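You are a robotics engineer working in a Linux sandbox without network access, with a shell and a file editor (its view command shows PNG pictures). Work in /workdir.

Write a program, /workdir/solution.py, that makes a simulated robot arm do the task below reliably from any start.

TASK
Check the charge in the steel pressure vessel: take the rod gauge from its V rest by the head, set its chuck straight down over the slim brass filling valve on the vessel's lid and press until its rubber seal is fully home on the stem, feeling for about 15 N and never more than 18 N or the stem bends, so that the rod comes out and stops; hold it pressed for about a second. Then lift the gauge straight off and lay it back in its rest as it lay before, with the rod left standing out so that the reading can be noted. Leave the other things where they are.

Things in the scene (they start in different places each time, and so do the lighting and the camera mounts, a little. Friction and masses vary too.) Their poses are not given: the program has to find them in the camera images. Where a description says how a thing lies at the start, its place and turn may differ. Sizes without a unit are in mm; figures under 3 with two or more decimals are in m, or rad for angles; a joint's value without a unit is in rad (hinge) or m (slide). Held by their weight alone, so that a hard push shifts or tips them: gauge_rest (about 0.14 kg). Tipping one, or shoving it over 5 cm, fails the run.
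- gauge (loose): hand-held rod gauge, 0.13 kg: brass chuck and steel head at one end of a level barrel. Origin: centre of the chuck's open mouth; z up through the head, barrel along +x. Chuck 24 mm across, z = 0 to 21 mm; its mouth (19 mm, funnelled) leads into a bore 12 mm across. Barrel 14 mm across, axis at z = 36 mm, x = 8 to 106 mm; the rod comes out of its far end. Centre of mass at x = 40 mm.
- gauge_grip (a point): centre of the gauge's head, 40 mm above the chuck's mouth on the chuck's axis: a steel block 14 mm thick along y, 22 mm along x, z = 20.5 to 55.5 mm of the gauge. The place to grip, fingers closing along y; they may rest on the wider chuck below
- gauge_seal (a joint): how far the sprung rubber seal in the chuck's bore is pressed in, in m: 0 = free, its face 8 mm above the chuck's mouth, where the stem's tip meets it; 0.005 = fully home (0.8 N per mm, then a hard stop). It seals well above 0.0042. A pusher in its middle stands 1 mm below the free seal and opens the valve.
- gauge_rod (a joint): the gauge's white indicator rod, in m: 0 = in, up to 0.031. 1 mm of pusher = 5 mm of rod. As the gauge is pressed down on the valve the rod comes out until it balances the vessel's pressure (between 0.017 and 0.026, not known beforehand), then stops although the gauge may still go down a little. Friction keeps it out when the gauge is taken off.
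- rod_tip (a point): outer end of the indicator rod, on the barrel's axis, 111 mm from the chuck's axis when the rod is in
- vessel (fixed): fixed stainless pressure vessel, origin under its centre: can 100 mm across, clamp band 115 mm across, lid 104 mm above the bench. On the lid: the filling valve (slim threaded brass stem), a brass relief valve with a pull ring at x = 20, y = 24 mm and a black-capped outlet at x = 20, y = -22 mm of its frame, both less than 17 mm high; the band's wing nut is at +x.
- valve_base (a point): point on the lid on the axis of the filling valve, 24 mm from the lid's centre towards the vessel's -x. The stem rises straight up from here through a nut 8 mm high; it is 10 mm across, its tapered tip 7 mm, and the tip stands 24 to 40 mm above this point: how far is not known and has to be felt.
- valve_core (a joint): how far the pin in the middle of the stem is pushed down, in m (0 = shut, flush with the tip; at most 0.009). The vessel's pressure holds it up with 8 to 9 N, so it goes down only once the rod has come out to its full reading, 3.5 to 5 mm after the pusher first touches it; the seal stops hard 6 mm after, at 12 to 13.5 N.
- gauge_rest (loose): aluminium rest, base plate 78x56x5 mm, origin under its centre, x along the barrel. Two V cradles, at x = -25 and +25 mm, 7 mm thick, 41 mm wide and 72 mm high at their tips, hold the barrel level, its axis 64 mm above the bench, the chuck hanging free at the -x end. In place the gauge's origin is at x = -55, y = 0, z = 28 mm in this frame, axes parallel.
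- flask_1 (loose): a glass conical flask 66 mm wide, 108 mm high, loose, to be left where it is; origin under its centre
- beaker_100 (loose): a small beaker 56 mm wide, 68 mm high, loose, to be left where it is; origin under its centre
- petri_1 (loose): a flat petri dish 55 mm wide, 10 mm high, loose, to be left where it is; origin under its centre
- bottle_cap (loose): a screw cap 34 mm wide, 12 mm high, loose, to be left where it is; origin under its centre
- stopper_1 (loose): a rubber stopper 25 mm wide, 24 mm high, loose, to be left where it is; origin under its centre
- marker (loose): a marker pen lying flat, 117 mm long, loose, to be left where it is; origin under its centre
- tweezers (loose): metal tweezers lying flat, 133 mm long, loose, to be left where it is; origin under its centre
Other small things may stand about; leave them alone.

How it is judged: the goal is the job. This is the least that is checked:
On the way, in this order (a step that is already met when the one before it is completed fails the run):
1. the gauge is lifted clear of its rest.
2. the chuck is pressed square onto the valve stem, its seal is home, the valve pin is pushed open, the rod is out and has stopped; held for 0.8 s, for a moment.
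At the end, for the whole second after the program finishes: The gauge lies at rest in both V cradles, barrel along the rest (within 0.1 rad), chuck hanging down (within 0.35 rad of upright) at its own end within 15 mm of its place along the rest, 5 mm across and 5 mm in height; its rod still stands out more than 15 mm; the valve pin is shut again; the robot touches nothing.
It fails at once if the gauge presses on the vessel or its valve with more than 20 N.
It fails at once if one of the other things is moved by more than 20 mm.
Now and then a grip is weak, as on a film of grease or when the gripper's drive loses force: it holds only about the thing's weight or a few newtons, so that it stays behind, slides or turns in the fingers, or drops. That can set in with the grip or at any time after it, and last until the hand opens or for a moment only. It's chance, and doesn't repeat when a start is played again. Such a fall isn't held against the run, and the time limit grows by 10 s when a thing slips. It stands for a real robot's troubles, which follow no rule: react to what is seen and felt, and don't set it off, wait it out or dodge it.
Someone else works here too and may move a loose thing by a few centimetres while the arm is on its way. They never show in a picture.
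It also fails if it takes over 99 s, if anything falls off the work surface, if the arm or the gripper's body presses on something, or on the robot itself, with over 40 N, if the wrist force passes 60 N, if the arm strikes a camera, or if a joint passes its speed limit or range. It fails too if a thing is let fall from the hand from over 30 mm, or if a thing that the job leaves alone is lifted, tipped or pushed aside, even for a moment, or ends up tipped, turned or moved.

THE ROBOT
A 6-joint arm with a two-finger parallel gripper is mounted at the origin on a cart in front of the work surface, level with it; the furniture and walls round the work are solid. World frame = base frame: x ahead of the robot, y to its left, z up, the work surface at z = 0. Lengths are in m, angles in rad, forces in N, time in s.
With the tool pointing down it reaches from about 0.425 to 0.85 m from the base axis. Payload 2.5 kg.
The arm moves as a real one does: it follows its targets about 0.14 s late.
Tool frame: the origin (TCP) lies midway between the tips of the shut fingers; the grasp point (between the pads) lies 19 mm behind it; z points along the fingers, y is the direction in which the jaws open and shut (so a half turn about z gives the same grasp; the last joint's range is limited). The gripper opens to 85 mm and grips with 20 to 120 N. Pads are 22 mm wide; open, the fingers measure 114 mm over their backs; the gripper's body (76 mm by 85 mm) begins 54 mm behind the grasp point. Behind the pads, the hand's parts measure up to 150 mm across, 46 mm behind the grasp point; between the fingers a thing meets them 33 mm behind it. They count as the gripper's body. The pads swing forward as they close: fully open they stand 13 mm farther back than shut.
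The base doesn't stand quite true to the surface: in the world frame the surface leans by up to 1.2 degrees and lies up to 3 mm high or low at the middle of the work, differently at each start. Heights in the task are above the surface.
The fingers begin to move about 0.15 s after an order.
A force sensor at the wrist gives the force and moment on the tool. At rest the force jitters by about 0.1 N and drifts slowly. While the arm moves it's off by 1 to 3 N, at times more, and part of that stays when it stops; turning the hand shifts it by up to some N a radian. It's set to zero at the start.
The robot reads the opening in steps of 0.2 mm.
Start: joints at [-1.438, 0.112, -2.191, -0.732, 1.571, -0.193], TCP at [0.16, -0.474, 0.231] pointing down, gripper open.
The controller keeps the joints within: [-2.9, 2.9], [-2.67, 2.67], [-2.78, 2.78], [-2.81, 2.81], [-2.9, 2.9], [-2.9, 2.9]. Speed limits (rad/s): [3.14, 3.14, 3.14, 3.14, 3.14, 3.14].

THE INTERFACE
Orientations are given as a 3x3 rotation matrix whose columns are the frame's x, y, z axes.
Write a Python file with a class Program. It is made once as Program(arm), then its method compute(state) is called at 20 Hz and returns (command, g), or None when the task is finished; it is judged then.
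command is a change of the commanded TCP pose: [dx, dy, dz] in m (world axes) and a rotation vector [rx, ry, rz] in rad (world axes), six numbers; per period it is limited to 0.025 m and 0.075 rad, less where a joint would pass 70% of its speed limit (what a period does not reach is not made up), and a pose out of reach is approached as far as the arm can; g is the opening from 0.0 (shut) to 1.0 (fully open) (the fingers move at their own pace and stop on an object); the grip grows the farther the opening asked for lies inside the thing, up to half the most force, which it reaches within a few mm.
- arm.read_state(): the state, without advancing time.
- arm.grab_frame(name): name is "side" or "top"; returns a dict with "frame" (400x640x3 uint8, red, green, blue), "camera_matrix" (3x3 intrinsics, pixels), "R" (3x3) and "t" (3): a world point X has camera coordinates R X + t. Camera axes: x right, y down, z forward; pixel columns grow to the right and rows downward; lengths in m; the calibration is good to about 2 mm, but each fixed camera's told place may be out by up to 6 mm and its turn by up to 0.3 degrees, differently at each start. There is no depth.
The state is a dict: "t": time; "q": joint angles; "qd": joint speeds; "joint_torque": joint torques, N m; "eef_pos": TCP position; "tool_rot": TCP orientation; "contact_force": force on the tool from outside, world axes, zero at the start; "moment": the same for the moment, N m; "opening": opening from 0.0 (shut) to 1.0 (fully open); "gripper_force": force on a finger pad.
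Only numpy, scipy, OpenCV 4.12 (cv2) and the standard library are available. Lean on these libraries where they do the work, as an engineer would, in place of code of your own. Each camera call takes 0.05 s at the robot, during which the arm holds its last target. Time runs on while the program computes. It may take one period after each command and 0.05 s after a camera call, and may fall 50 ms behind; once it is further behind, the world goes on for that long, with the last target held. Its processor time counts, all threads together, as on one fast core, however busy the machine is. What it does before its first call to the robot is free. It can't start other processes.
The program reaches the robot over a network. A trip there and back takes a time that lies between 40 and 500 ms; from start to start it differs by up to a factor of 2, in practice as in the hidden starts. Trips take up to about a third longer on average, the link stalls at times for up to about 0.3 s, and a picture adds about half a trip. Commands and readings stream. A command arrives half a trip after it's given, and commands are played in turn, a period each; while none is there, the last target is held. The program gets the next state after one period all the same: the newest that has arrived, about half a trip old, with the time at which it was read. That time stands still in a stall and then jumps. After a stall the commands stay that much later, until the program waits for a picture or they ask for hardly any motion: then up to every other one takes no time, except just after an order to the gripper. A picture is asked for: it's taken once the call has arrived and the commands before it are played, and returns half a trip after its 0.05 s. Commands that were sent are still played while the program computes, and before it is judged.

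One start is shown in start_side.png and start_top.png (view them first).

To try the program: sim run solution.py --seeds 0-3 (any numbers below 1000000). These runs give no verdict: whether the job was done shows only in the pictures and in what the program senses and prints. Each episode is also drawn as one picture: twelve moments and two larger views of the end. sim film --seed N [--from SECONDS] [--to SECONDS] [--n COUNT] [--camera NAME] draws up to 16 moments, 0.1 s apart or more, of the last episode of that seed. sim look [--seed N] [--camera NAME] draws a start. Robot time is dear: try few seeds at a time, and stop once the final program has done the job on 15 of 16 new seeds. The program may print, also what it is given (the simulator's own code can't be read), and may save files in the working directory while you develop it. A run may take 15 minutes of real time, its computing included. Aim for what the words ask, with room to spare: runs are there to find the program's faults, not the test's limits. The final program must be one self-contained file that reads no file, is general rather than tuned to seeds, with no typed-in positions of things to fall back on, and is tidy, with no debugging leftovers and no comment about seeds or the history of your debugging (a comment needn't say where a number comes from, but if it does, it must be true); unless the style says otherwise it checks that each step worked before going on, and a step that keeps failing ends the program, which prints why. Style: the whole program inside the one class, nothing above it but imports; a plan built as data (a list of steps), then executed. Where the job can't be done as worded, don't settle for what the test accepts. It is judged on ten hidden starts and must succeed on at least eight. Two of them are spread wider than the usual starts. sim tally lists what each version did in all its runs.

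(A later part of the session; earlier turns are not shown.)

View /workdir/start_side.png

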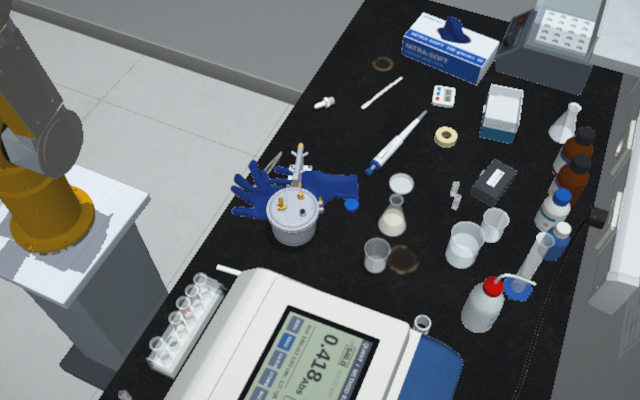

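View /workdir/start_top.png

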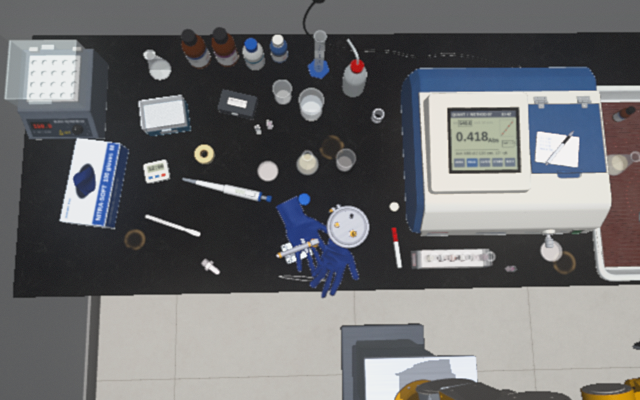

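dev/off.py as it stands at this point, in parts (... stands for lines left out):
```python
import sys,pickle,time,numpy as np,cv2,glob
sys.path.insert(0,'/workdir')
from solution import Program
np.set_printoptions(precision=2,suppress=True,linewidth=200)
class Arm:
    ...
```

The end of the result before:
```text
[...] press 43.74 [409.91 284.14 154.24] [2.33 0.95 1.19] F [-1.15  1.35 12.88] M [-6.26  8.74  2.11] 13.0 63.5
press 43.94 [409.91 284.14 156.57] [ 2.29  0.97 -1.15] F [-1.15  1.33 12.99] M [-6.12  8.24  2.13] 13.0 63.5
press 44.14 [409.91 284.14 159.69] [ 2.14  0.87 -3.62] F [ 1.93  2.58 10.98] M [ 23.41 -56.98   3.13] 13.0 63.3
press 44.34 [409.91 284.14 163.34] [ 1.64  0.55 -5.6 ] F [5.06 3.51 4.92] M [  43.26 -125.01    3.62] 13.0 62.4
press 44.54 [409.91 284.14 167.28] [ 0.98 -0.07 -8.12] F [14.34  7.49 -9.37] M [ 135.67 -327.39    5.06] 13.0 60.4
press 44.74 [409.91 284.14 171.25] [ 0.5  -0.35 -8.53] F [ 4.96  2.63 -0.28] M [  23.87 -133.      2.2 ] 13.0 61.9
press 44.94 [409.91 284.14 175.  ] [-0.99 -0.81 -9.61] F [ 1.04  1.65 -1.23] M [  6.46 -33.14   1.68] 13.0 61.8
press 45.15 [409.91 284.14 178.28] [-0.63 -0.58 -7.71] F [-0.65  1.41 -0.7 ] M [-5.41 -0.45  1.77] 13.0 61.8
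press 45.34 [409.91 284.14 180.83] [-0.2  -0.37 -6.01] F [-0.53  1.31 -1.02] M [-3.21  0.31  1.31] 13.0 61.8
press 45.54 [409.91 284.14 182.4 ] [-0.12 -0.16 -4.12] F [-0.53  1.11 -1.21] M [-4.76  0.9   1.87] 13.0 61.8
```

```bash
cd /workdir/dev; python3 pl.py runs/a_*.pkl grip,lift,aim 4;  python3 pl.py runs/a_*.pkl 'lay back' 4 | tail -32
cat > pv.py <<'E'
from off import *
L=load(sys.argv[1]); T=[]
for x in L:
    if x[0]!='pic' or x[1] in('survey',): continue
    _,cur,name,frame,st,d=x
    p=Program(None); p.state=st
    for k,v in d.items(): setattr(p,k,v)
    v=p.view(name,frame)
    G=p.gauge if p.in_hand is None else p.measured()@p.in_hand
    if G is None: continue
    c=p.project(v,p.at(G,(40,0,20))).astype(int); box=np.r_[c-(40,45),c+(40,45)]
    items=[(p.gauge_shape(),G)]+([(p.rest_shape(),p.rest)] if p.rest is not None else [])
    im=overlay(p,v,items if len(sys.argv)<3 else [],box,4); cv2.putText(im,f"{cur} {st['t']:.1f}",(3,15),0,.6,(0,255,255),2); T.append(im)
sheet(T,6)
E
python3 pv.py runs/a_*.pkl
```

View /tmp/z.png

View /workdir/pics/film_7_1.png

```text
grip 6.57 [536.42 238.17 175.67] [-0.07  0.04  1.34] F [-0.55  1.55  0.13] M [0.15 0.58 2.36] 34.1 0.0
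grip 7.39 [537.63 237.49 151.41] [-1.55  0.71 25.35] F [-0.49  1.41  0.21] M [0.8  0.72 1.71] 34.1 0.0
grip 7.58 [539.22 236.59 119.59] [-1.78  2.06 52.3 ] F [-0.93  1.53  1.37] M [ 1.59 -0.36  1.32] 34.1 0.0
grip 7.78 [539.75 236.29 108.96] [-1.85  1.26 33.34] F [-0.98  0.12  1.31] M [0.78 0.03 1.71] 34.1 0.0
grip 7.98 [539.75 236.29 108.96] [-1.55  0.12  4.19] F [-0.86  1.49  0.22] M [ 1.77 -1.13  0.9 ] 34.1 0.0
grip 8.19 [539.75 236.29 108.96] [-0.17  0.17  0.07] F [-0.54  1.76  0.32] M [ 2.44 -0.02  1.06] 34.1 0.0
grip 9.01 [539.66 236.4  105.13] [-0.08 -0.04  3.62] F [-0.89  1.41  0.24] M [2.81 0.47 2.27] 34.1 0.0
grip 9.22 [539.75 236.29  93.96] [-0.24  0.07 14.68] F [-0.73  1.4   0.58] M [2.49 1.08 1.43] 34.1 0.0
grip 9.42 [539.75 236.29  92.14] [-0.09  0.03  8.23] F [-0.86  1.8  -0.15] M [1.71 0.65 2.67] 34.1 0.0
grip 9.61 [539.75 236.29  87.35] [-0.7  -0.13  5.42] F [-0.7   1.67  0.32] M [ 3.75 -0.66  2.14] 34.1 0.0
grip 9.81 [539.75 236.29  80.62] [-0.01  0.05 10.31] F [-0.43  1.07  0.91] M [1.9  1.12 1.39] 34.1 0.0
grip 10.01 [539.75 236.29  73.  ] [-0.04  0.04 12.42] F [-0.43  1.46  0.37] M [ 1.82 -0.19  1.9 ] 34.1 0.0
grip 10.20 [539.75 236.29  65.5 ] [-0.19 -0.01 13.01] F [-0.31  1.61  0.91] M [ 1.13 -0.44  1.84] 34.1 0.0
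grip 10.42 [539.75 236.29  59.16] [-0.41 -0.06 10.91] F [-0.75  1.31  0.08] M [2.34 0.91 1.19] 34.1 0.0
grip 10.61 [539.75 236.29  55.01] [-0.86 -0.16  7.83] F [ 0.03  1.29 -0.15] M [2.54 1.2  0.28] 34.1 0.0
grip 10.81 [539.75 236.29  53.96] [-0.53 -0.07  3.32] F [-0.82  1.68  0.11] M [2.44 0.35 1.89] 34.1 0.0
grip 11.01 [539.75 236.29  53.96] [-0.36 -0.07  0.08] F [-0.65  1.4   0.09] M [2.48 0.09 2.05] 34.1 0.0
grip 11.21 [539.75 236.29  53.96] [-0.1  -0.16 -0.29] F [-0.49  1.42  0.32] M [1.31 0.8  0.93] 34.1 0.0
grip 11.41 [539.66 236.12  53.69] [-0.  0. -0.] F [-0.43  1.36  0.07] M [2.   0.3  1.56] 34.1 0.0
grip 11.61 [539.66 236.12  53.69] [-0.01 -0.   -0.01] F [-0.57  1.38  0.16] M [ 1.51 -0.47  0.87] 32.5 0.0
grip 11.81 [539.66 236.12  53.69] [-0.02  0.04 -0.11] F [-0.46  1.27  1.01] M [ 1.22 -6.2   1.61] 13.0 61.9
lift 12.01 [539.66 236.12  56.81] [ 0.03  0.04 -3.2 ] F [-0.53  1.09  0.84] M [1.43 1.26 2.43] 13.0 61.9
lift 12.21 [539.66 236.12  66.16] [ -0.     0.03 -12.57] F [-0.65  1.31  0.94] M [3.64 1.72 3.6 ] 13.0 61.9
lift 12.42 [539.66 236.12  73.29] [  0.03   0.01 -15.13] F [-0.85  1.11 -0.52] M [-2.84  0.83  2.28] 13.0 61.7
lift 12.61 [539.66 236.12  73.69] [ 0.36  0.07 -5.49] F [-0.64  1.57 -0.94] M [-4.24  1.43  2.25] 13.0 61.7
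lift 12.81 [539.66 236.12  73.69] [ 0.29  0.07 -0.09] F [-0.72  1.5  -1.04] M [-2.64  0.68  2.45] 13.0 61.7
aim 13.01 [539.48 236.06  74.69] [ 0.   -0.   -1.37] F [-0.56  1.24 -1.16] M [-2.82  0.17  2.3 ] 13.0 61.7
aim 13.82 [539.48 236.06 101.55] [  0.09   0.01 -27.98] F [-0.46  1.52 -1.35] M [-2.62  1.13  2.09] 13.0 61.7
aim 14.03 [539.48 236.06 145.51] [ -0.87  -0.28 -66.43] F [-0.94  1.04 -2.92] M [-4.92  1.03  1.55] 13.0 61.7
aim 14.22 [539.48 236.06 183.77] [ -1.18  -0.34 -72.18] F [-1.48  0.94  0.46] M [-3.81  0.74  1.99] 13.0 61.7
aim 14.43 [538.22 236.75 195.  ] [  0.87  -0.76 -38.57] F [-0.39  1.35 -1.  ] M [-3.07  1.12  1.11] 13.0 61.7
aim 14.62 [513.08 249.54 195.  ] [ 26.42 -13.4   -5.06] F [-0.29  1.98  0.2 ] M [-2.63  1.52  1.27] 13.0 61.7
aim 14.82 [470.3 267.6 195. ] [ 63.11 -29.24  -0.06] F [ 1.11  0.37 -0.75] M [-6.59 -8.11  1.88] 13.0 61.7
aim 15.03 [429.92 280.55 195.  ] [ 71.86 -26.58  -0.83] F [ 0.16 -0.11 -1.03] M [-4.26 -3.26  1.74] 13.0 61.7
aim 15.22 [412.08 285.06 195.  ] [ 46.52 -13.7   -0.34] F [-0.91  1.4  -2.23] M [-1.95  3.09  2.2 ] 13.0 61.7
aim 15.43 [412.08 285.06 185.29] [ 9.71 -2.46  9.77] F [-2.04  1.   -0.23] M [-1.42  9.8   1.85] 13.0 61.7
aim 15.62 [412.08 285.06 181.89] [ 1.02  0.21 12.95] F [-1.02  1.12 -1.01] M [-6.52  3.48  1.78] 13.0 61.7
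aim 15.83 [412.08 285.06 181.89] [-0.16 -0.39  1.14] F [-0.62  1.06 -2.15] M [-4.32  2.31  1.43] 13.0 61.7
aim 16.03 [412.08 285.06 181.89] [0.4  0.03 0.46] F [-1.01  1.27 -0.97] M [-2.04  3.15  1.78] 13.0 61.7
lay b 48.05 [539.36 238.34 182.17] [-13.03   6.4   12.56] F [ 1.53 -0.2  -0.39] M [-8.02 -7.22  1.64] 13.0 61.7
lay b 48.25 [539.36 238.34 173.85] [-0.84  0.34 18.78] F [-1.12  1.   -0.29] M [-5.21  1.36  2.23] 13.0 61.7
lay b 48.44 [539.36 238.34 173.85] [-0.47  0.37  4.84] F [-1.29  1.17 -1.26] M [-5.13  0.27  2.92] 13.0 61.7
lay b 48.64 [539.36 238.34 173.85] [0.01 0.14 0.18] F [-0.9   1.11 -0.74] M [-3.82 -1.07  3.13] 13.0 61.7
lay b 49.46 [539.46 238.4  168.76] [ 0.06 -0.12  5.32] F [-0.57  1.18 -0.9 ] M [-4.25 -0.44 -0.37] 13.0 61.7
lay b 49.66 [539.16 238.49 136.28] [ 0.38 -0.18 37.74] F [-0.98  0.9  -0.81] M [-4.85  1.11  1.31] 13.0 61.7
lay b 49.84 [538.79 238.61  97.09] [ 1.59  0.03 65.47] F [ 0.11  1.08 -0.46] M [-2.28  1.1   2.46] 13.0 61.7
lay b 50.05 [538.61 238.66  78.05] [ 1.02 -0.08 47.92] F [ 0.    2.   -0.53] M [-4.1  -0.76  1.86] 13.0 61.7
lay b 50.25 [538.61 238.66  74.54] [-0.44 -0.41 14.44] F [ 0.33  2.13 -1.83] M [-3.62 -0.65  2.42] 13.0 61.7
lay b 50.45 [538.61 238.66  67.05] [-0.09 -0.16 10.49] F [-0.79  1.34 -0.59] M [-2.5   0.38  0.68] 13.0 61.7
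lay b 50.66 [538.61 238.66  60.13] [ 0.49 -0.01 13.25] F [-0.52  1.33 -0.63] M [-3.94  0.79  2.61] 13.0 61.7
lay b 50.85 [538.61 238.66  58.05] [-0.23 -0.23  7.11] F [-0.33  1.37 -0.87] M [-3.91  1.42  1.17] 13.0 61.7
lay b 51.05 [538.61 238.66  58.05] [-0.67 -0.25  0.65] F [-0.84  1.29 -1.03] M [-3.79  1.1   2.38] 13.0 61.7
lay b 51.26 [538.61 238.66  58.05] [-0.07 -0.1  -0.02] F [-0.66  1.46 -1.18] M [-4.    0.31  1.98] 13.0 61.7
lay b 51.44 [538.61 238.58  58.05] [-0.    0.    0.02] F [-0.71  1.36 -0.86] M [-3.79  0.96  1.  ] 13.0 61.7
lay b 51.65 [538.61 238.58  57.9 ] [0.01 0.   0.16] F [-0.73  1.35 -0.97] M [-3.77  1.    1.87] 13.0 61.7
lay b 51.86 [538.61 238.58  57.3 ] [-0.09 -0.02  0.55] F [-0.61  1.24 -0.76] M [-3.99  0.71  3.25] 13.0 61.7
lay b 52.05 [538.61 238.58  56.7 ] [-0.12 -0.03  0.82] F [-0.77  1.3  -0.87] M [-3.71  0.09  1.68] 13.0 61.7
lay b 52.25 [538.61 238.58  56.1 ] [-0.03 -0.    0.9 ] F [-0.77  1.35 -0.76] M [-4.14  0.91  2.59] 13.0 61.7
lay b 52.45 [538.61 238.58  55.5 ] [-0.04 -0.02  0.91] F [-0.64  1.35 -0.77] M [-4.16  0.65  1.74] 13.0 61.7
lay b 52.65 [538.61 238.58  54.9 ] [-0.06 -0.02  0.92] F [-0.61  1.02 -0.73] M [-3.12  0.45  1.17] 13.0 61.7
lay b 52.85 [538.61 238.58  54.3 ] [-0.06 -0.01  0.91] F [-0.66  1.42 -0.69] M [-2.89  0.13  2.39] 13.0 61.7
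lay b 53.06 [538.61 238.58  53.7 ] [-0.04 -0.04  0.89] F [-0.72  1.33 -0.67] M [-4.22 -1.37  1.43] 13.0 61.8
lay b 53.25 [538.61 238.58  53.1 ] [0.13 0.   1.1 ] F [-0.3   1.43 -0.36] M [-2.98 -4.68  1.47] 13.0 61.8
lay b 53.46 [538.61 238.58  52.65] [ 0.03 -0.01  0.82] F [-0.51  1.4   0.32] M [-0.4  -5.59  0.83] 13.0 61.9
lay b 53.64 [538.61 238.58  52.65] [0.35 0.11 0.7 ] F [-1.5   0.79  2.65] M [-2.64 14.65  3.8 ] 13.0 62.2
lay b 53.86 [538.61 238.58  52.65] [-0.14  0.01 -0.31] F [-0.79  1.02 -0.21] M [-0.79  2.84  1.48] 22.5 0.0
lay b 54.05 [538.61 238.58  52.65] [-0.06 -0.02 -0.35] F [-0.96  1.3   0.21] M [1.41 1.16 2.29] 34.1 0.0
lay b 54.25 [538.61 238.58  56.81] [ 0.06 -0.01 -4.38] F [-0.78  1.55  0.47] M [2.32 0.2  1.11] 34.1 0.0
lay b 54.45 [538.61 238.58  70.65] [  0.01  -0.01 -18.27] F [-0.58  1.13  0.31] M [1.1  0.83 1.13] 34.1 0.0
lay b 54.66 [538.61 238.58  85.63] [ -0.09   0.06 -26.21] F [-0.96  1.01 -0.07] M [ 0.78 -0.11  0.65] 34.1 0.0
lay b 54.85 [538.61 238.58  92.65] [  0.22   0.15 -18.3 ] F [-0.6   1.29  0.29] M [ 2.06 -0.46  2.37] 34.1 0.0
```

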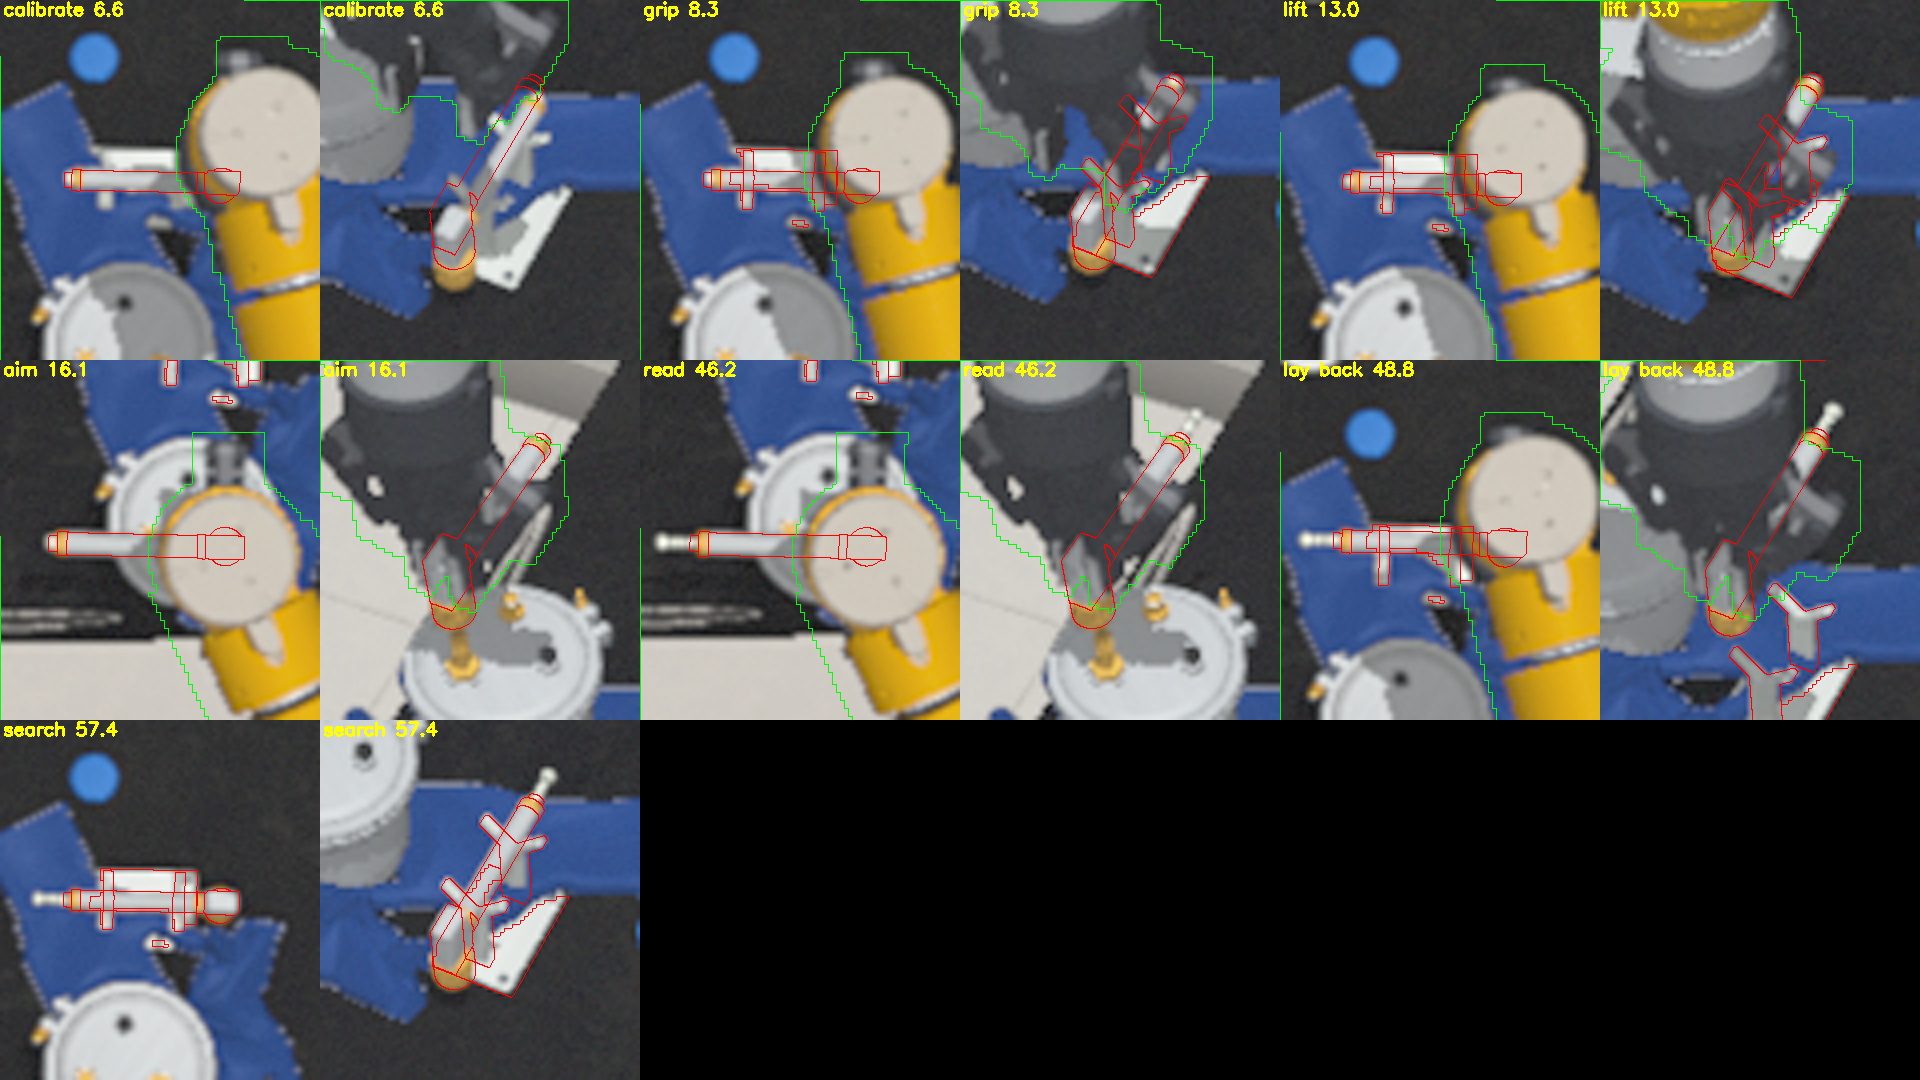

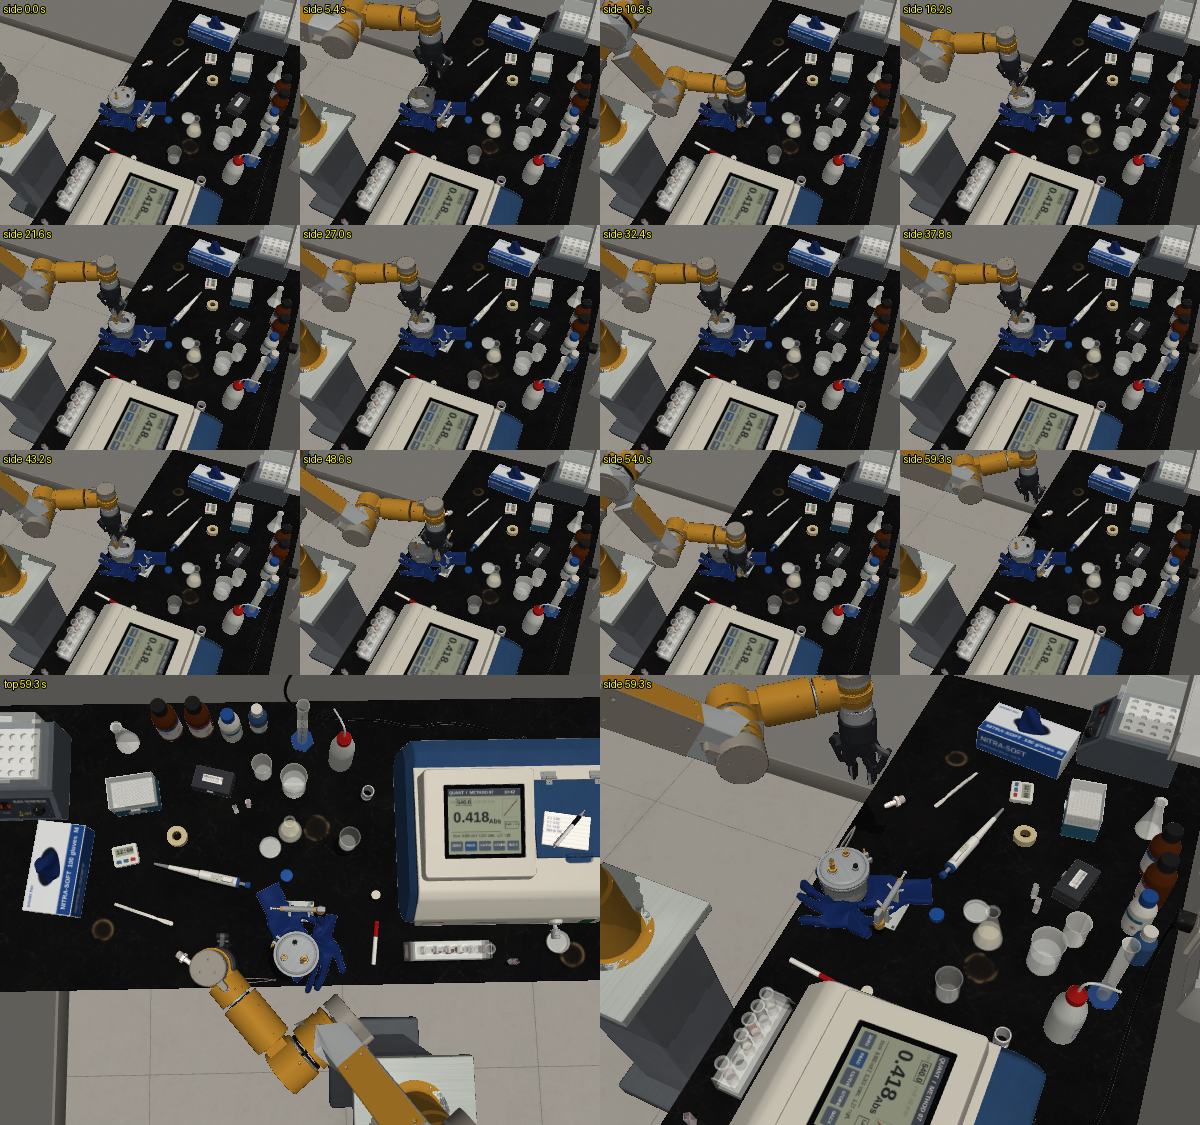

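```bash
cd /workdir; python3 - <<'E'
s=open('solution.py').read()
def between(a,b,new):
    global s
    i=s.index(a); j=s.index(b,i); s=s[:i]+new+s[j:]
def rep(a,b):
    global s
    assert s.count(a)==1,(a,s.count(a)); s=s.replace(a,b)

between('    PERIOD = 0.05','    # ------------------------------------------------------------------ motion','''    PERIOD = 0.05
    TRIES = 4                  # failures of one step that end the program
    TRANSIT_Z = 0.36           # TCP height over the instruments on the bench
    CLEAR_Z = 0.17             # lowest point of hand or gauge over the vessel and the glassware
    TIP_Z = 0.0235             # fingertips in the gauge's frame: just above the chuck
    OPEN = 0.034 / 0.085       # clears head and chuck, and keeps the hand narrow
    PRESS_N = 15.0
    HOLD_S = 1.1
    STIFFNESS = 5000.0         # N/m, about the most the arm shows against a hard stop
    DELAY = 0.4                # s from a command to the force reading it causes
    BRASS, STEEL, WHITE, PLATE, CRADLE, BLACK, GROOVE = range(7)

    def __init__(self, arm):
        self.arm = arm
        self.state = None
        self.tool = None           # commanded TCP pose
        self.opening = 1.0
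        self.in_hand = None        # pose of the gauge in the tool's frame while it is held
        self.gauge = self.rest = self.vessel = None
        self.stem = None           # height of the stem as seen
        self.sightings = []        # (view, 'gauge' or 'vessel', pixel), for the calibration
        self.corrections = {}      # camera name: error of its told pose
        self.side_eye = None
        self.has_reading = False
        self.seat = self.pose((-0.055, 0, 0.028))
        self.plan = [
            # name, action, next step, step after a failure
            ("survey", self.survey, "calibrate", "survey"),
            ("calibrate", self.calibrate, "grip", "calibrate"),
            ("grip", self.grip, "lift", "inspect"),
            ("lift", self.lift, "aim", "inspect"),
            ("aim", self.aim, "press", "lay back"),
            ("press", self.press, "read", "aim"),
            ("read", self.read, "lay back", "aim"),
            ("lay back", self.lay_back, "inspect", "lay back"),
            ("inspect", self.inspect, "done", "inspect"),
            ("right", self.right, "inspect", "inspect"),
        ]
        self.commands = self.execute()

    def compute(self, state):
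        self.state = state
        if self.tool is None:
            self.tool = self.measured()
        try:
            if self.in_hand is not None and state["opening"] * 0.085 < 0.007:
                self.in_hand = None
                return self.commands.throw(self.Failed("the gauge left the hand", "inspect")), self.opening
            return next(self.commands), self.opening
        except StopIteration:
            return None

    def execute(self):
        """Run the plan. A step may return the name of another next step than its usual one."""
        steps = {name: step for name, *step in self.plan}
        failures = dict.fromkeys(steps, 0)
        name = self.plan[0][0]
        while name != "done":
            action, onward, fallback = steps[name]
            try:
                name = (yield from action()) or onward
            except self.Failed as failure:
                failures[name] += 1
                print(f"{self.state['t']:.1f} s, {name}: {failure}")
                if failures[name] >= self.TRIES:
                    print(f"Giving up: '{name}' failed {self.TRIES} times.")
                    return
                name = failure.resume or fallback
        print(f"{self.state['t']:.1f} s: the gauge is back in its rest with the rod out.")

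    # ------------------------------------------------------------------ steps

    def survey(self):
        """Find vessel and gauge in each camera, with the arm still out of the way."""
        yield self.step()
        top, side = self.look()
        self.side_eye = -side["R"].T @ side["t"]
        self.sightings, found = [], {}
        for name, shape, probes, anchor, height in (
                ("vessel", self.vessel_shape(), self.vessel_probes(), (-24, 0, 112), 0.0),
                ("gauge", self.seated_shape(), self.gauge_probes(), (102.5, 0, 40), self.seat[2, 3])):
            spots = self.within_reach(self.on_plane(top, self.brass_spots(top), height + anchor[2] / 1000))
            turns = self.turns("z", np.arange(0, 2 * np.pi, 0.03))
            T, score = self.best(probes, self.anchored(turns, anchor, spots), [top])
            print("score", name, score)
            if score < 0.05:
                raise self.Failed(f"cannot see the {name}")
            for view in (side, top):
                seen, _ = self.best(probes, self.shifted(T, 0.018, 0.0015), [view])
                found[name] = seen = self.fit(shape, seen, [view], (0.005, 0.005, 0, 0, 0, 0.05))
                self.sightings.append((view, name, self.project(view, self.at(seen, self.mark(name)))))
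        self.vessel, self.gauge = found["vessel"], found["gauge"]

    def calibrate(self):
        """Correct the cameras by the wrist, held over the gauge, and fix the things' places."""
        over = self.head_grasp()
        yield from self.move(self.at_height(self.tool, self.TRANSIT_Z))
        self.opening = self.OPEN
        yield from self.move(self.at_height(over, self.TRANSIT_Z), speed=0.45)
        yield from self.move(self.at_height(over, self.CLEAR_Z))
        yield from self.settle()
        top, side = self.look()
        self.adjust([(top, *self.find_rim(top, 0.2785, 0.0318, whole=True)),
                     (side, *self.find_rim(side, 0.1736, 0.0315, whole=False))])
        self.measure_stem(self.corrected(self.sightings[0][0]))

    def grip(self):
        """Close the fingers on the head, after a last look that the gauge is still there."""
        self.opening = self.OPEN
        grasp = self.head_grasp()
        yield from self.travel(self.backed(grasp, 0.05))
        yield from self.settle()
        views = self.look()
        seen = self.fit(self.gauge_shape(), self.gauge, views, (0.003, 0.003, 0, 0, 0, 0.02))
        print("grip gap", self.gap(seen, self.gauge))
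        if self.gap(seen, self.gauge) > 0.004 or not self.confirmed(seen, views):
            raise self.Failed("the gauge is no longer where it was seen")
        yield from self.move(grasp, speed=0.05, limit=7.0)
        for _ in range(3):
            yield from self.settle()
            width = yield from self.jaws(0.0)
            if 0.011 < width < 0.016:
                self.in_hand = np.linalg.inv(self.measured()) @ self.gauge
                return
            yield from self.jaws(self.OPEN)
            if not 0.016 <= width < 0.027:
                break
            yield from self.move(self.backed(self.tool, 0.0025))     # they caught the chuck
        raise self.Failed(f"the fingers closed to {width * 1000:.0f} mm, not on the head")

    def lift(self):
        """Lift by less than the cradles are deep, and see that the gauge came along."""
        yield from self.move(self.raised(self.tool, 0.014), speed=0.04)
        yield from self.settle()
        if self.slipped(self.look()):
            lifted = self.at(self.tool @ self.in_hand, (0, 0, 40))[2] - self.at(self.gauge, (0, 0, 40))[2]
            yield from self.move(self.raised(self.tool, -np.clip(lifted - 0.001, 0, 0.014)), speed=0.04)
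            yield from self.settle()
            yield from self.release()
            raise self.Failed("the gauge slipped in the fingers")
        return "lay back" if self.has_reading else None

    def aim(self):
        """Hold the chuck just over the stem, and see how the gauge now sits in the hand."""
        yield from self.travel(self.holding(self.valve_pose(0.018)))
        yield from self.settle()
        if self.slipped(self.look()):
            raise self.Failed("the gauge slipped in the fingers")

    def press(self):
        """Feel down onto the stem, hold the seal home, and lift straight off."""
        yield from self.move(self.holding(self.valve_pose(0.006)), speed=0.03, limit=6.0)
        yield from self.move(self.holding(self.valve_pose(0.002)), speed=0.01, limit=6.0)
        yield from self.settle()
        zero = yield from self.mean_force()
        began, floor = self.state["t"], self.tool[2, 3] - 0.027
        touched = held = None      # TCP height at the first touch; time and height as the hold began
        sent, trouble = [], None
        while held is None or self.state["t"] - held[0] < self.HOLD_S:
            now, z, force = self.state["t"], self.state["eef_pos"][2], self.state["contact_force"] - zero
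            if z < floor or now - began > 22:
                trouble = "the force did not come to rest at its aim"
                break
            if touched is None and force[2] > 1.5:
                touched = z
            if force[2] < self.PRESS_N - (0.5 if held is None else 1.5):
                held = None
            elif held is None or z < held[1] - 0.0004:
                held = now, z
            # Travel that was ordered but not yet felt counts as if it met a hard stop.
            sent.append((now, self.tool[2, 3]))
            unfelt = next(height for t, height in sent if t >= now - self.DELAY) - self.tool[2, 3]
            room = (self.PRESS_N + 0.2 - force[2]) / self.STIFFNESS - unfelt
            yield self.comply(force, -np.clip(room / 0.2, -0.004, 0.003))
        sunk = 0.0 if touched is None else touched - self.state["eef_pos"][2]
        print("press", touched - floor - 0.027, sunk, force, self.state["eef_pos"] * 1000 - self.holding(self.valve_pose(0.002))[:3, 3] * 1000)
        # The arm bends under the load: undo that first, or the chuck would drag on the stem.
        unloaded = self.tool.copy()
        unloaded[:3, 3] = self.state["eef_pos"]
        yield from self.move(unloaded, speed=0.008, limit=np.inf)
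        for speed in np.linspace(0.004, 0.025, 24):
            yield self.comply(self.state["contact_force"] - zero, speed)
        yield from self.move(self.at_height(self.tool, self.holding(self.valve_pose(0.018))[2, 3]), speed=0.05)
        if trouble or sunk < 0.004:
            raise self.Failed(trouble or "the chuck stopped hard instead of sinking onto the seal")

    def read(self):
        """See that the gauge came off the stem and that its rod stands out."""
        yield from self.settle()
        views = self.look()
        slipped = self.slipped(views)
        self.has_reading = self.rod_out(self.tool @ self.in_hand, views)
        if slipped:
            raise self.Failed("the gauge slipped in the fingers", "lay back")
        if not self.has_reading:
            raise self.Failed("the rod did not come out")

    def lay_back(self):
        """Look at rest and gauge once more, then lay the barrel in the cradles."""
        for _ in range(3):
            above = self.raised(self.rest @ self.seat, 0.11)
            yield from self.travel(self.holding(above))
            yield from self.settle()
            views = self.look()
            slipped = self.slipped(views)
            if not self.find_rest(views, 0.0):
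                yield from self.travel(self.lookout())
                yield from self.settle()
                if not self.find_rest(self.look(), 0.07):
                    raise self.Failed("cannot see the rest")
            elif not slipped:
                break
        yield from self.lower_into_rest(self.rest @ self.seat)

    def inspect(self):
        """From out of the way, find rest and gauge, and choose what is still to be done."""
        self.opening = self.OPEN
        yield from self.travel(self.lookout())
        yield from self.settle()
        views = self.look()
        self.find_gauge(views)
        if not self.find_rest(views, 0.07, self.gauge):
            raise self.Failed("cannot see the rest")
        self.has_reading = self.has_reading and self.rod_out(self.gauge, views)
        off = np.linalg.inv(self.rest @ self.seat) @ self.gauge
        print("inspect", self.at(off, (55, 0, 36)) * 1000 - (55, 0, 36), Rotation.from_matrix(off[:3, :3]).as_rotvec(), self.has_reading)
        if self.gauge[2, 2] < np.cos(0.5):
            return "right"
        in_place = np.all(abs(self.at(off, (55, 0, 36)) * 1000 - (55, 0, 36)) < (8, 4, 4))
        if not (self.has_reading and in_place and off[0, 0] > np.cos(0.07) and off[2, 2] > np.cos(0.22)):
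            return "grip"

    def right(self):
        raise self.Failed("lying")
        yield

    # ------------------------------------------------------------------ parts of steps

    def upright_hand(self, T):
        """Of a TCP pose and its half turn, the one farther from the last joint's ends."""
        backwards = T[:2, 0] @ T[:2, 3] < -0.6 * np.hypot(*T[:2, 3])
        return T @ self.pose(turn=(0, 0, np.pi)) if backwards else T

    def head_grasp(self):
        return self.upright_hand(self.gauge @ self.pose((0, 0, self.TIP_Z), (np.pi, 0, 0)))

    def holding(self, gauge):
        """The TCP pose that puts the held gauge at this pose."""
        return gauge @ np.linalg.inv(self.in_hand)

    def valve_pose(self, above):
        """The gauge with its mouth this far above the stem, its barrel in the side camera's sight."""
        tip = self.at(self.vessel, (-24, 0, 104 + self.stem * 1000))
        sight = tip - self.side_eye
        return self.pose(tip + (0, 0, above), (0, 0, np.arctan2(sight[1], sight[0]) - 0.8))

    def lookout(self):
        """A TCP pose, past the rest and the vessel, from which the arm hides neither."""
        angle = max(np.arctan2(T[1, 3], T[0, 3]) for T in (self.rest, self.vessel)) + 0.35
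        return self.upright_hand(self.pose(turn=(0, 0, angle)) @ self.pose((0.52, 0, 0.22), (0, 0, 1.0))
                                 @ self.pose(turn=(np.pi, 0, 0)))

    def lower_into_rest(self, gauge):
        """Bring the held gauge to this pose in the rest, the last bit by feel, and let go."""
        seated = self.holding(gauge)
        yield from self.travel(self.raised(seated, 0.03))
        yield from self.move(self.raised(seated, 0.004), speed=0.05, limit=6.0)
        yield from self.settle()
        zero = yield from self.mean_force()
        while (self.state["contact_force"] - zero)[2] < 1.0:
            if self.state["eef_pos"][2] < seated[2, 3] - 0.01:
                raise self.Failed("the cradles were not felt")
            yield self.step((0, 0, -0.003 * self.PERIOD))
        print("felt", (self.state["eef_pos"] - seated[:3, 3]) * 1000)
        yield from self.release()

    def release(self):
        self.in_hand = None
        yield from self.jaws(self.OPEN)
        yield from self.move(self.backed(self.tool, 0.04), speed=0.1)

    # ------------------------------------------------------------------ finding things

    def slipped(self, views):
        """Measure anew how the gauge sits in the hand; True if that has changed much."""
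        tool = self.measured()
        before = tool @ self.in_hand
        seen = self.fit(self.gauge_shape(), before, views, (0.003, 0.002, 0.002, 0, 0.04, 0))
        change = np.linalg.inv(before) @ seen
        print("hold", change[:3, 3] * 1000, change[2, 0].round(3), seen[2,0].round(3))
        slipped = self.gap(seen, before) > 0.004 or abs(change[2, 0]) > 0.05 or not self.confirmed(seen, views)
        if slipped:
            # The flat pads leave it free only to slide along them and to turn about their normal.
            slides = [(x, 0, z) for x in np.arange(-0.012, 0.0121, 0.002) for z in np.arange(0.01, 0.047, 0.002)]
            swings = self.anchored(self.turns("y", np.arange(-0.6, 1.8, 0.04)), (0, 0, 40), np.array(slides))
            seen, _ = self.best(self.gauge_probes(), before @ swings, views)
            seen = self.fit(self.gauge_shape(), seen, views, (0.004, 0.002, 0.004, 0, 0.06, 0))
            print("slip", (np.linalg.inv(before) @ seen)[:3, 3] * 1000, seen[2, 0], self.confirmed(seen, views))
        self.in_hand = np.linalg.inv(tool) @ seen
        return slipped

    def find_gauge(self, views):
        """Find the gauge in any pose, starting from the brass collar at its barrel's end."""
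        top, side = views
        tops, sides = self.brass_spots(top), self.brass_spots(side)
        spots = list(self.on_plane(top, tops, self.rest[2, 3] + 0.008))
        for pixel in tops:
            line = self.on_plane(top, [pixel], np.arange(0.0, 0.2, 0.002)[:, None])
            misses = np.linalg.norm(self.project(side, line)[:, None] - sides, axis=2)
            spots += list(line[misses.argmin(axis=0)[misses.min(axis=0) < 2.5]])
        spots = self.within_reach(np.reshape(spots, (-1, 3)))
        headings = (self.turns("z", np.arange(0, 2 * np.pi, 0.04))[:, None]
                    @ self.turns("y", np.arange(-0.72, 0.73, 0.06))).reshape(-1, 4, 4)
        rolls = self.anchored(self.turns("x", np.arange(0, 2 * np.pi, 0.1)), (0, 0, 36), np.array([(0, 0, 0.036)]))
        barrels = [self.best(self.barrel_probes(), self.anchored(headings, (102.5, 0, 36), spot[None]), views)
                   for spot in spots]
        barrels.sort(key=lambda found: -found[1])
        guesses = [self.best(self.gauge_probes(), T @ rolls, views) for T, _ in barrels[:4]]
        for T, score in sorted(guesses, key=lambda found: -found[1])[:2]:
            T = self.fit(self.gauge_shape(), T, views, (0.004, 0.004, 0.004, 0.2, 0.05, 0.05))
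            print("find", score, T[:3, 3] * 1000)
            if score > 0.02 and self.confirmed(T, views):
                self.gauge = T
                return
        raise self.Failed("cannot see the gauge")

    def find_rest(self, views, reach, gauge=None):
        """Find the rest within `reach` of its last place; `gauge` is a pose of what may cover it."""
        cover = self.placed(self.vessel_shape(), self.vessel)
        if gauge is not None:
            cover += self.placed(self.gauge_shape(), gauge)
        views = [self.covered(view, cover) for view in views]
        guesses = [self.rest]
        if reach:
            guesses += [self.best(self.rest_probes(), self.shifted(self.rest @ turn, reach, 0.0025), views)[0]
                        for turn in self.turns("z", np.arange(-0.48, 0.49, 0.12))]
        guesses.sort(key=lambda T: -self.likeness(self.rest_shape(), T, views))
        T = self.fit(self.rest_shape(), guesses[0], views, (0.003, 0.003, 0, 0, 0, 0.05))
        likeness = self.likeness(self.rest_shape(), T, views)
        print("rest", (np.linalg.inv(self.rest) @ T)[:3, 3] * 1000, likeness)
        if likeness < 0.3 or self.gap(T, self.rest) > reach + 0.004:
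            return False
        self.rest = T
        return True

    def rod_out(self, T, views):
        """False if a camera sees bare background where a rod at its least reading would be."""
        points = np.array([self.at(T, (x, y, 36 + z)) for x in (118, 123) for y in (-2, 0, 2) for z in (-2, 0, 2)])
        shown = [self.sample(view["metal"], self.project(view, points)).max()
                 for view in views if self.in_sight(view, points).all()]
        print("rod", shown)
        return min(shown, default=1.0) > 0.3

''')

between('    def move(self','    def jaws(','''    def move(self, goal, speed=0.3, limit=15.0):
        """Go smoothly to a pose, on an arc about the base; back off if the force changes by `limit`."""
        def polar(T):
            angle = np.arctan2(T[1, 3], T[0, 3])
            return angle, self.pose(turn=(0, 0, -angle)) @ T

        (a0, A), (a1, B) = polar(self.tool), polar(goal)
        turn = Rotation.from_matrix(B[:3, :3] @ A[:3, :3].T).as_rotvec()
        length = np.hypot(self.gap(A, B), (a1 - a0) * A[0, 3])
        angle = max(np.linalg.norm(turn), np.linalg.norm(turn + (0, 0, a1 - a0)))
        seconds = max(1.5 * length / speed, 1.5 * angle / 1.3, 2.2 * np.sqrt(length), np.sqrt(angle), self.PERIOD)
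        count = int(np.ceil(seconds / self.PERIOD))
        zero = self.state["contact_force"]
        for u in np.arange(1, count + 1) / count:
            if np.linalg.norm(self.state["contact_force"] - zero) > limit:
                yield from self.move(self.raised(self.measured(), 0.01), limit=np.inf)
                yield from self.settle()
                raise self.Failed("met something on the way")
            u = u * u * (3 - 2 * u)
            T = self.pose((1 - u) * A[:3, 3] + u * B[:3, 3], u * turn)
            T[:3, :3] = T[:3, :3] @ A[:3, :3]
            T = self.pose(turn=(0, 0, a0 + u * (a1 - a0))) @ T
            yield self.step(T[:3, 3] - self.tool[:3, 3],
                            Rotation.from_matrix(T[:3, :3] @ self.tool[:3, :3].T).as_rotvec())

    def travel(self, goal):
        """Go to a pose by way of a height that clears everything near the work."""
        if np.linalg.norm(goal[:2, 3] - self.tool[:2, 3]) > 0.012:
            start, end = (self.raised(T, max(0, self.CLEAR_Z - self.lowest(T))) for T in (self.tool, goal))
            yield from self.move(start)
            yield from self.move(end)
        yield from self.move(goal)

    def lowest(self, tool):
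        """Height of the lowest point of the fingers and what they hold."""
        if self.in_hand is None:
            return tool[2, 3]
        return min(tool[2, 3], *(self.at(tool @ self.in_hand, point)[2] for point in ((0, 0, 0), (130, 0, 29))))

    def comply(self, force, climb):
        """A command that climbs at this speed and gives way to a sideways force."""
        sideways = np.linalg.norm(force[:2])
        drift = force[:2] / (sideways + 1e-9) * np.clip(0.0004 * (sideways - 0.6), 0, 0.002)
        return self.step(np.r_[drift, climb] * self.PERIOD)

''')
rep('''    def shifted(self''','''    def backed(self, tool, distance):
        return tool @ self.pose((0, 0, -distance))

    def turns(self, axis, angles):
        return self.poses(turn=np.outer(angles, np.eye(3)["xyz".index(axis)]))

    @staticmethod
    def within_reach(points):
        return points[(abs(np.hypot(*points[:, :2].T) - 0.62) < 0.3) & (points[:, 0] > 0)]

    def shifted(self''')
rep('''        back = np.linalg.inv(self.seat)
        return self.gauge_shape() + [(kind, m, back @ T) for kind, m, T in self.rest_shape()]
''','''        return self.gauge_shape() + self.placed(self.rest_shape(), np.linalg.inv(self.seat))
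''')
rep('''    def gauge_shape(self, rod=0.0):''','''    @staticmethod
    def placed(shape, T):
        return [(kind, material, T @ P) for kind, material, P in shape]

    def gauge_shape(self):''')
rep("111 + rod * 1000","111")
rep("self.post(self.BRASS, 0, 0, 4, 21, 24)","self.post(self.BRASS, 0, 0, 2, 21, 24)")
rep('''        kind, _, forearm = self.solid("round", 0, (-170, 0, 0), (90, 90, 340), (0, np.pi / 2, 0))
        return [(kind, 0, tool @ T) for kind, _, T in hand] + [(kind, 0, wrist @ forearm)]
''','''        forearm = [self.solid("round", 0, (-170, 0, 0), (90, 90, 340), (0, np.pi / 2, 0))]
        return self.placed(hand, tool) + self.placed(forearm, wrist)
''')
between('''    @staticmethod
    def gauge_probes''','''    @staticmethod
    def vessel_probes''','''    @staticmethod
    def barrel_probes():
        """Groups of points, each with the kind of colour expected there."""
        return [("brass", [(102.5, 0, 36)]), ("brass", [(15.5, 0, 36)]),
                ("metal", [(x, 0, 36) for x in (-3, 30, 42, 54, 66, 78, 90)])]

    @staticmethod
    def gauge_probes():
        return [("brass", [(102.5, 0, 37)]),
                ("brass", [(15.5, 0, 38), (0, 0, 8), (-9, 0, 10), (0, 10, 12), (0, -10, 12)]),
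                ("metal", [(x, 0, 37) for x in range(28, 95, 8)]),
                ("metal", [(x, 0, z) for x in (-5, 5) for z in (44, 52)]),
                ("other", [(x, y, 36) for x in (100, 108) for y in (-17, 17)])]

    @staticmethod
    def rest_probes():
        arms = [("metal", [(x, side * y, 52 + y) for y in (11, 16)]) for x in (-25, 25) for side in (-1, 1)]
        return arms + [("plate", [(x, y, 5) for x in (-33, 0, 33) for y in (-22, 22)]),
                       ("other", [(x, y, 0) for x in (-30, 0, 30) for y in (-36, 36)]),
                       ("other", [(x, y, 0) for x in (-47, 47) for y in (-22, 22)])]

''')
between('''        view = self.corrected(dict(''','    def corrected(','''        glove = cv2.dilate((blue > red + 35).astype("u1"), np.ones((3, 3))) > 0
        view = dict(name=name, image=image, tool=self.measured(), K=np.array(frame["camera_matrix"]),
                    told=(np.array(frame["R"]), np.array(frame["t"])), hidden=np.full(low.shape, np.inf, "f4"),
                    brass=brass, metal=metal, other=1 - np.maximum(brass, metal), glove=glove,
                    plate=np.maximum(metal, glove))
        return self.covered(self.corrected(view), self.arm_shape())

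    def covered(self, view, shape):
        """The view with a shape added to `hidden`, the depth beyond which nothing shows."""
        depth, _, _ = self.draw(shape, np.eye(4), view, (0, 0, *view["hidden"].shape[::-1]), 1)
        return dict(view, hidden=np.minimum(view["hidden"], depth))

    def in_sight(self, view, points):
        pixels = self.project(view, points)
        hidden = map_coordinates(view["hidden"], [pixels[..., 1], pixels[..., 0]], order=0)
        return points @ view["R"][2] + view["t"][2] < hidden

''')
rep('view["blue"]','view["glove"]'); rep('view["arm"][window]','view["hidden"][window]')
between('''        score = np.ones(len(poses))''','''    def frame(''','''        if not len(poses):
            return None, 0.0
        score = np.ones(len(poses))
        for colour, points in probes:
            world = np.stack([self.at(poses, point) for point in points])
            sight = np.array([self.in_sight(view, world) for view in views])
            values = np.array([self.sample(view[colour], self.project(view, world)) for view in views])
            score *= (np.sum(values * sight, axis=(0, 1)) + 0.1) / (np.sum(sight, axis=(0, 1)) + 0.25)
        return poses[score.argmax()], score.max()

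''')
rep('''    def confirmed(self''','''    def likeness(self, shape, T, views):
        """The share of the contrast with the background, where a shape would show, that it explains."""
        matches = [self.compare(shape, T, view) for view in views]
        error, plain = (np.log1p(np.mean(np.vstack([m[key] for m in matches]) ** 2, axis=1) / 30 ** 2)
                        for key in ("error", "plain"))
        return (plain.sum() - error.sum()) / (plain.sum() + 0.3 * len(plain) + 20)

    def confirmed(self''')
open('solution.py','w').write(s)
E
sed -i "s/view\['arm'\]/view['hidden']/" dev/off.py
cat > dev/t7.py <<'E'
from off import *
L=load(sys.argv[1]); P=[x for x in L if x[0]=='pic']
for a,b in zip(P[::2],P[1::2]):
    _,cur,name,frame,st,d=a
    if cur not in sys.argv[2].split(','): continue
    p=Program(Arm({'top':a[3],'side':b[3]})); p.state=st
    for k,v in d.items(): setattr(p,k,v)
    print('==',cur,st['t']); vs=p.look(); R=p.rest.copy()
    g=None
    if p.in_hand is not None: p.slipped(vs); p.rod_out(p.measured()@p.in_hand,vs)
    else:
        t=time.process_time(); p.find_gauge(vs); g=p.gauge; print(time.process_time()-t, p.rod_out(g,vs), Rotation.from_matrix((np.linalg.inv(R@p.seat)@g)[:3,:3]).as_rotvec())
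    for sh,reach in (((0,0,0),0),((.03,0,0),0),((0,.03,0),0),((.01,.02,0),0),((0,0,0),.07),((.03,.02,0),.07),((-.03,.03,0),.07)):
        p.rest=R@p.pose(sh,(0,0,sh[0]*6)); t=time.process_time(); ok=p.find_rest(vs,reach,g); print('   ',sh,reach,ok,(np.linalg.inv(R)@p.rest)[:3,3]*1000,round(time.process_time()-t,2))
E
cd dev; sed -i 's/^from solution import Program/from solution import Program, Rotation/' off.py; OMP_NUM_THREADS=1 python3 t7.py runs/a_*.pkl 'lay back,search'
```

```text
== lay back 48.7917
hold [-0.39 -0.65  1.75] -0.011 -0.012
shown [0.92 0.91 0.93]
rod [np.float32(1.0), np.float32(1.0)]
rest [1.61 1.   0.  ] 0.6229713475105757
    (0, 0, 0) 0 True [1.61 1.   0.  ] 0.14
rest [4.73 1.67 0.  ] 0.35796661509100386
    (0.03, 0, 0) 0 False [30. -0.  0.] 0.13
rest [4.81 0.27 0.  ] 0.17156402130504678
    (0, 0.03, 0) 0 False [ 0. 30.  0.] 0.14
rest [ 1.64 -0.66  0.  ] 0.13893447820669105
    (0.01, 0.02, 0) 0 False [10. 20.  0.] 0.14
rest [1.61 1.   0.  ] 0.6229713475105757
    (0, 0, 0) 0.07 True [1.61 1.   0.  ] 0.79
rest [-31.32 -13.7    0.  ] 0.6220611823837728
    (0.03, 0.02, 0) 0.07 True [1.64 0.91 0.  ] 0.98
rest [ 36.4  -22.89   0.  ] 0.6227886131667222
    (-0.03, 0.03, 0) 0.07 True [1.71 0.97 0.  ] 1.0
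== search 57.3583
find 0.46790725482553996 [537.52 236.95  29.21]
shown [0.81 0.91 0.88 0.97 0.74]
rod [np.float32(1.0), np.float32(1.0)]
0.8454105089999997 True [ 0.04  0.01 -0.  ]
rest [1.19 1.3  0.  ] 0.7144828811319
    (0, 0, 0) 0 True [1.19 1.3  0.  ] 0.11
rest [4.19 4.84 0.  ] 0.3648211506683422
    (0.03, 0, 0) 0 False [30. -0.  0.] 0.14
rest [ 2.72 -3.76  0.  ] 0.08593567002782745
    (0, 0.03, 0) 0 False [ 0. 30.  0.] 0.14
rest [ 3.78 -3.81  0.  ] 0.07483125915943775
    (0.01, 0.02, 0) 0 False [10. 20.  0.] 0.15
rest [1.19 1.3  0.  ] 0.7144828811319
    (0, 0, 0) 0.07 True [1.19 1.3  0.  ] 0.6
rest [-31.51 -12.97   0.  ] 0.7120677732789076
    (0.03, 0.02, 0) 0.07 True [1.32 1.6  0.  ] 0.58
rest [ 35.93 -22.27   0.  ] 0.7097171077377349
    (-0.03, 0.03, 0) 0.07 True [1.36 1.66 0.  ] 0.57
```

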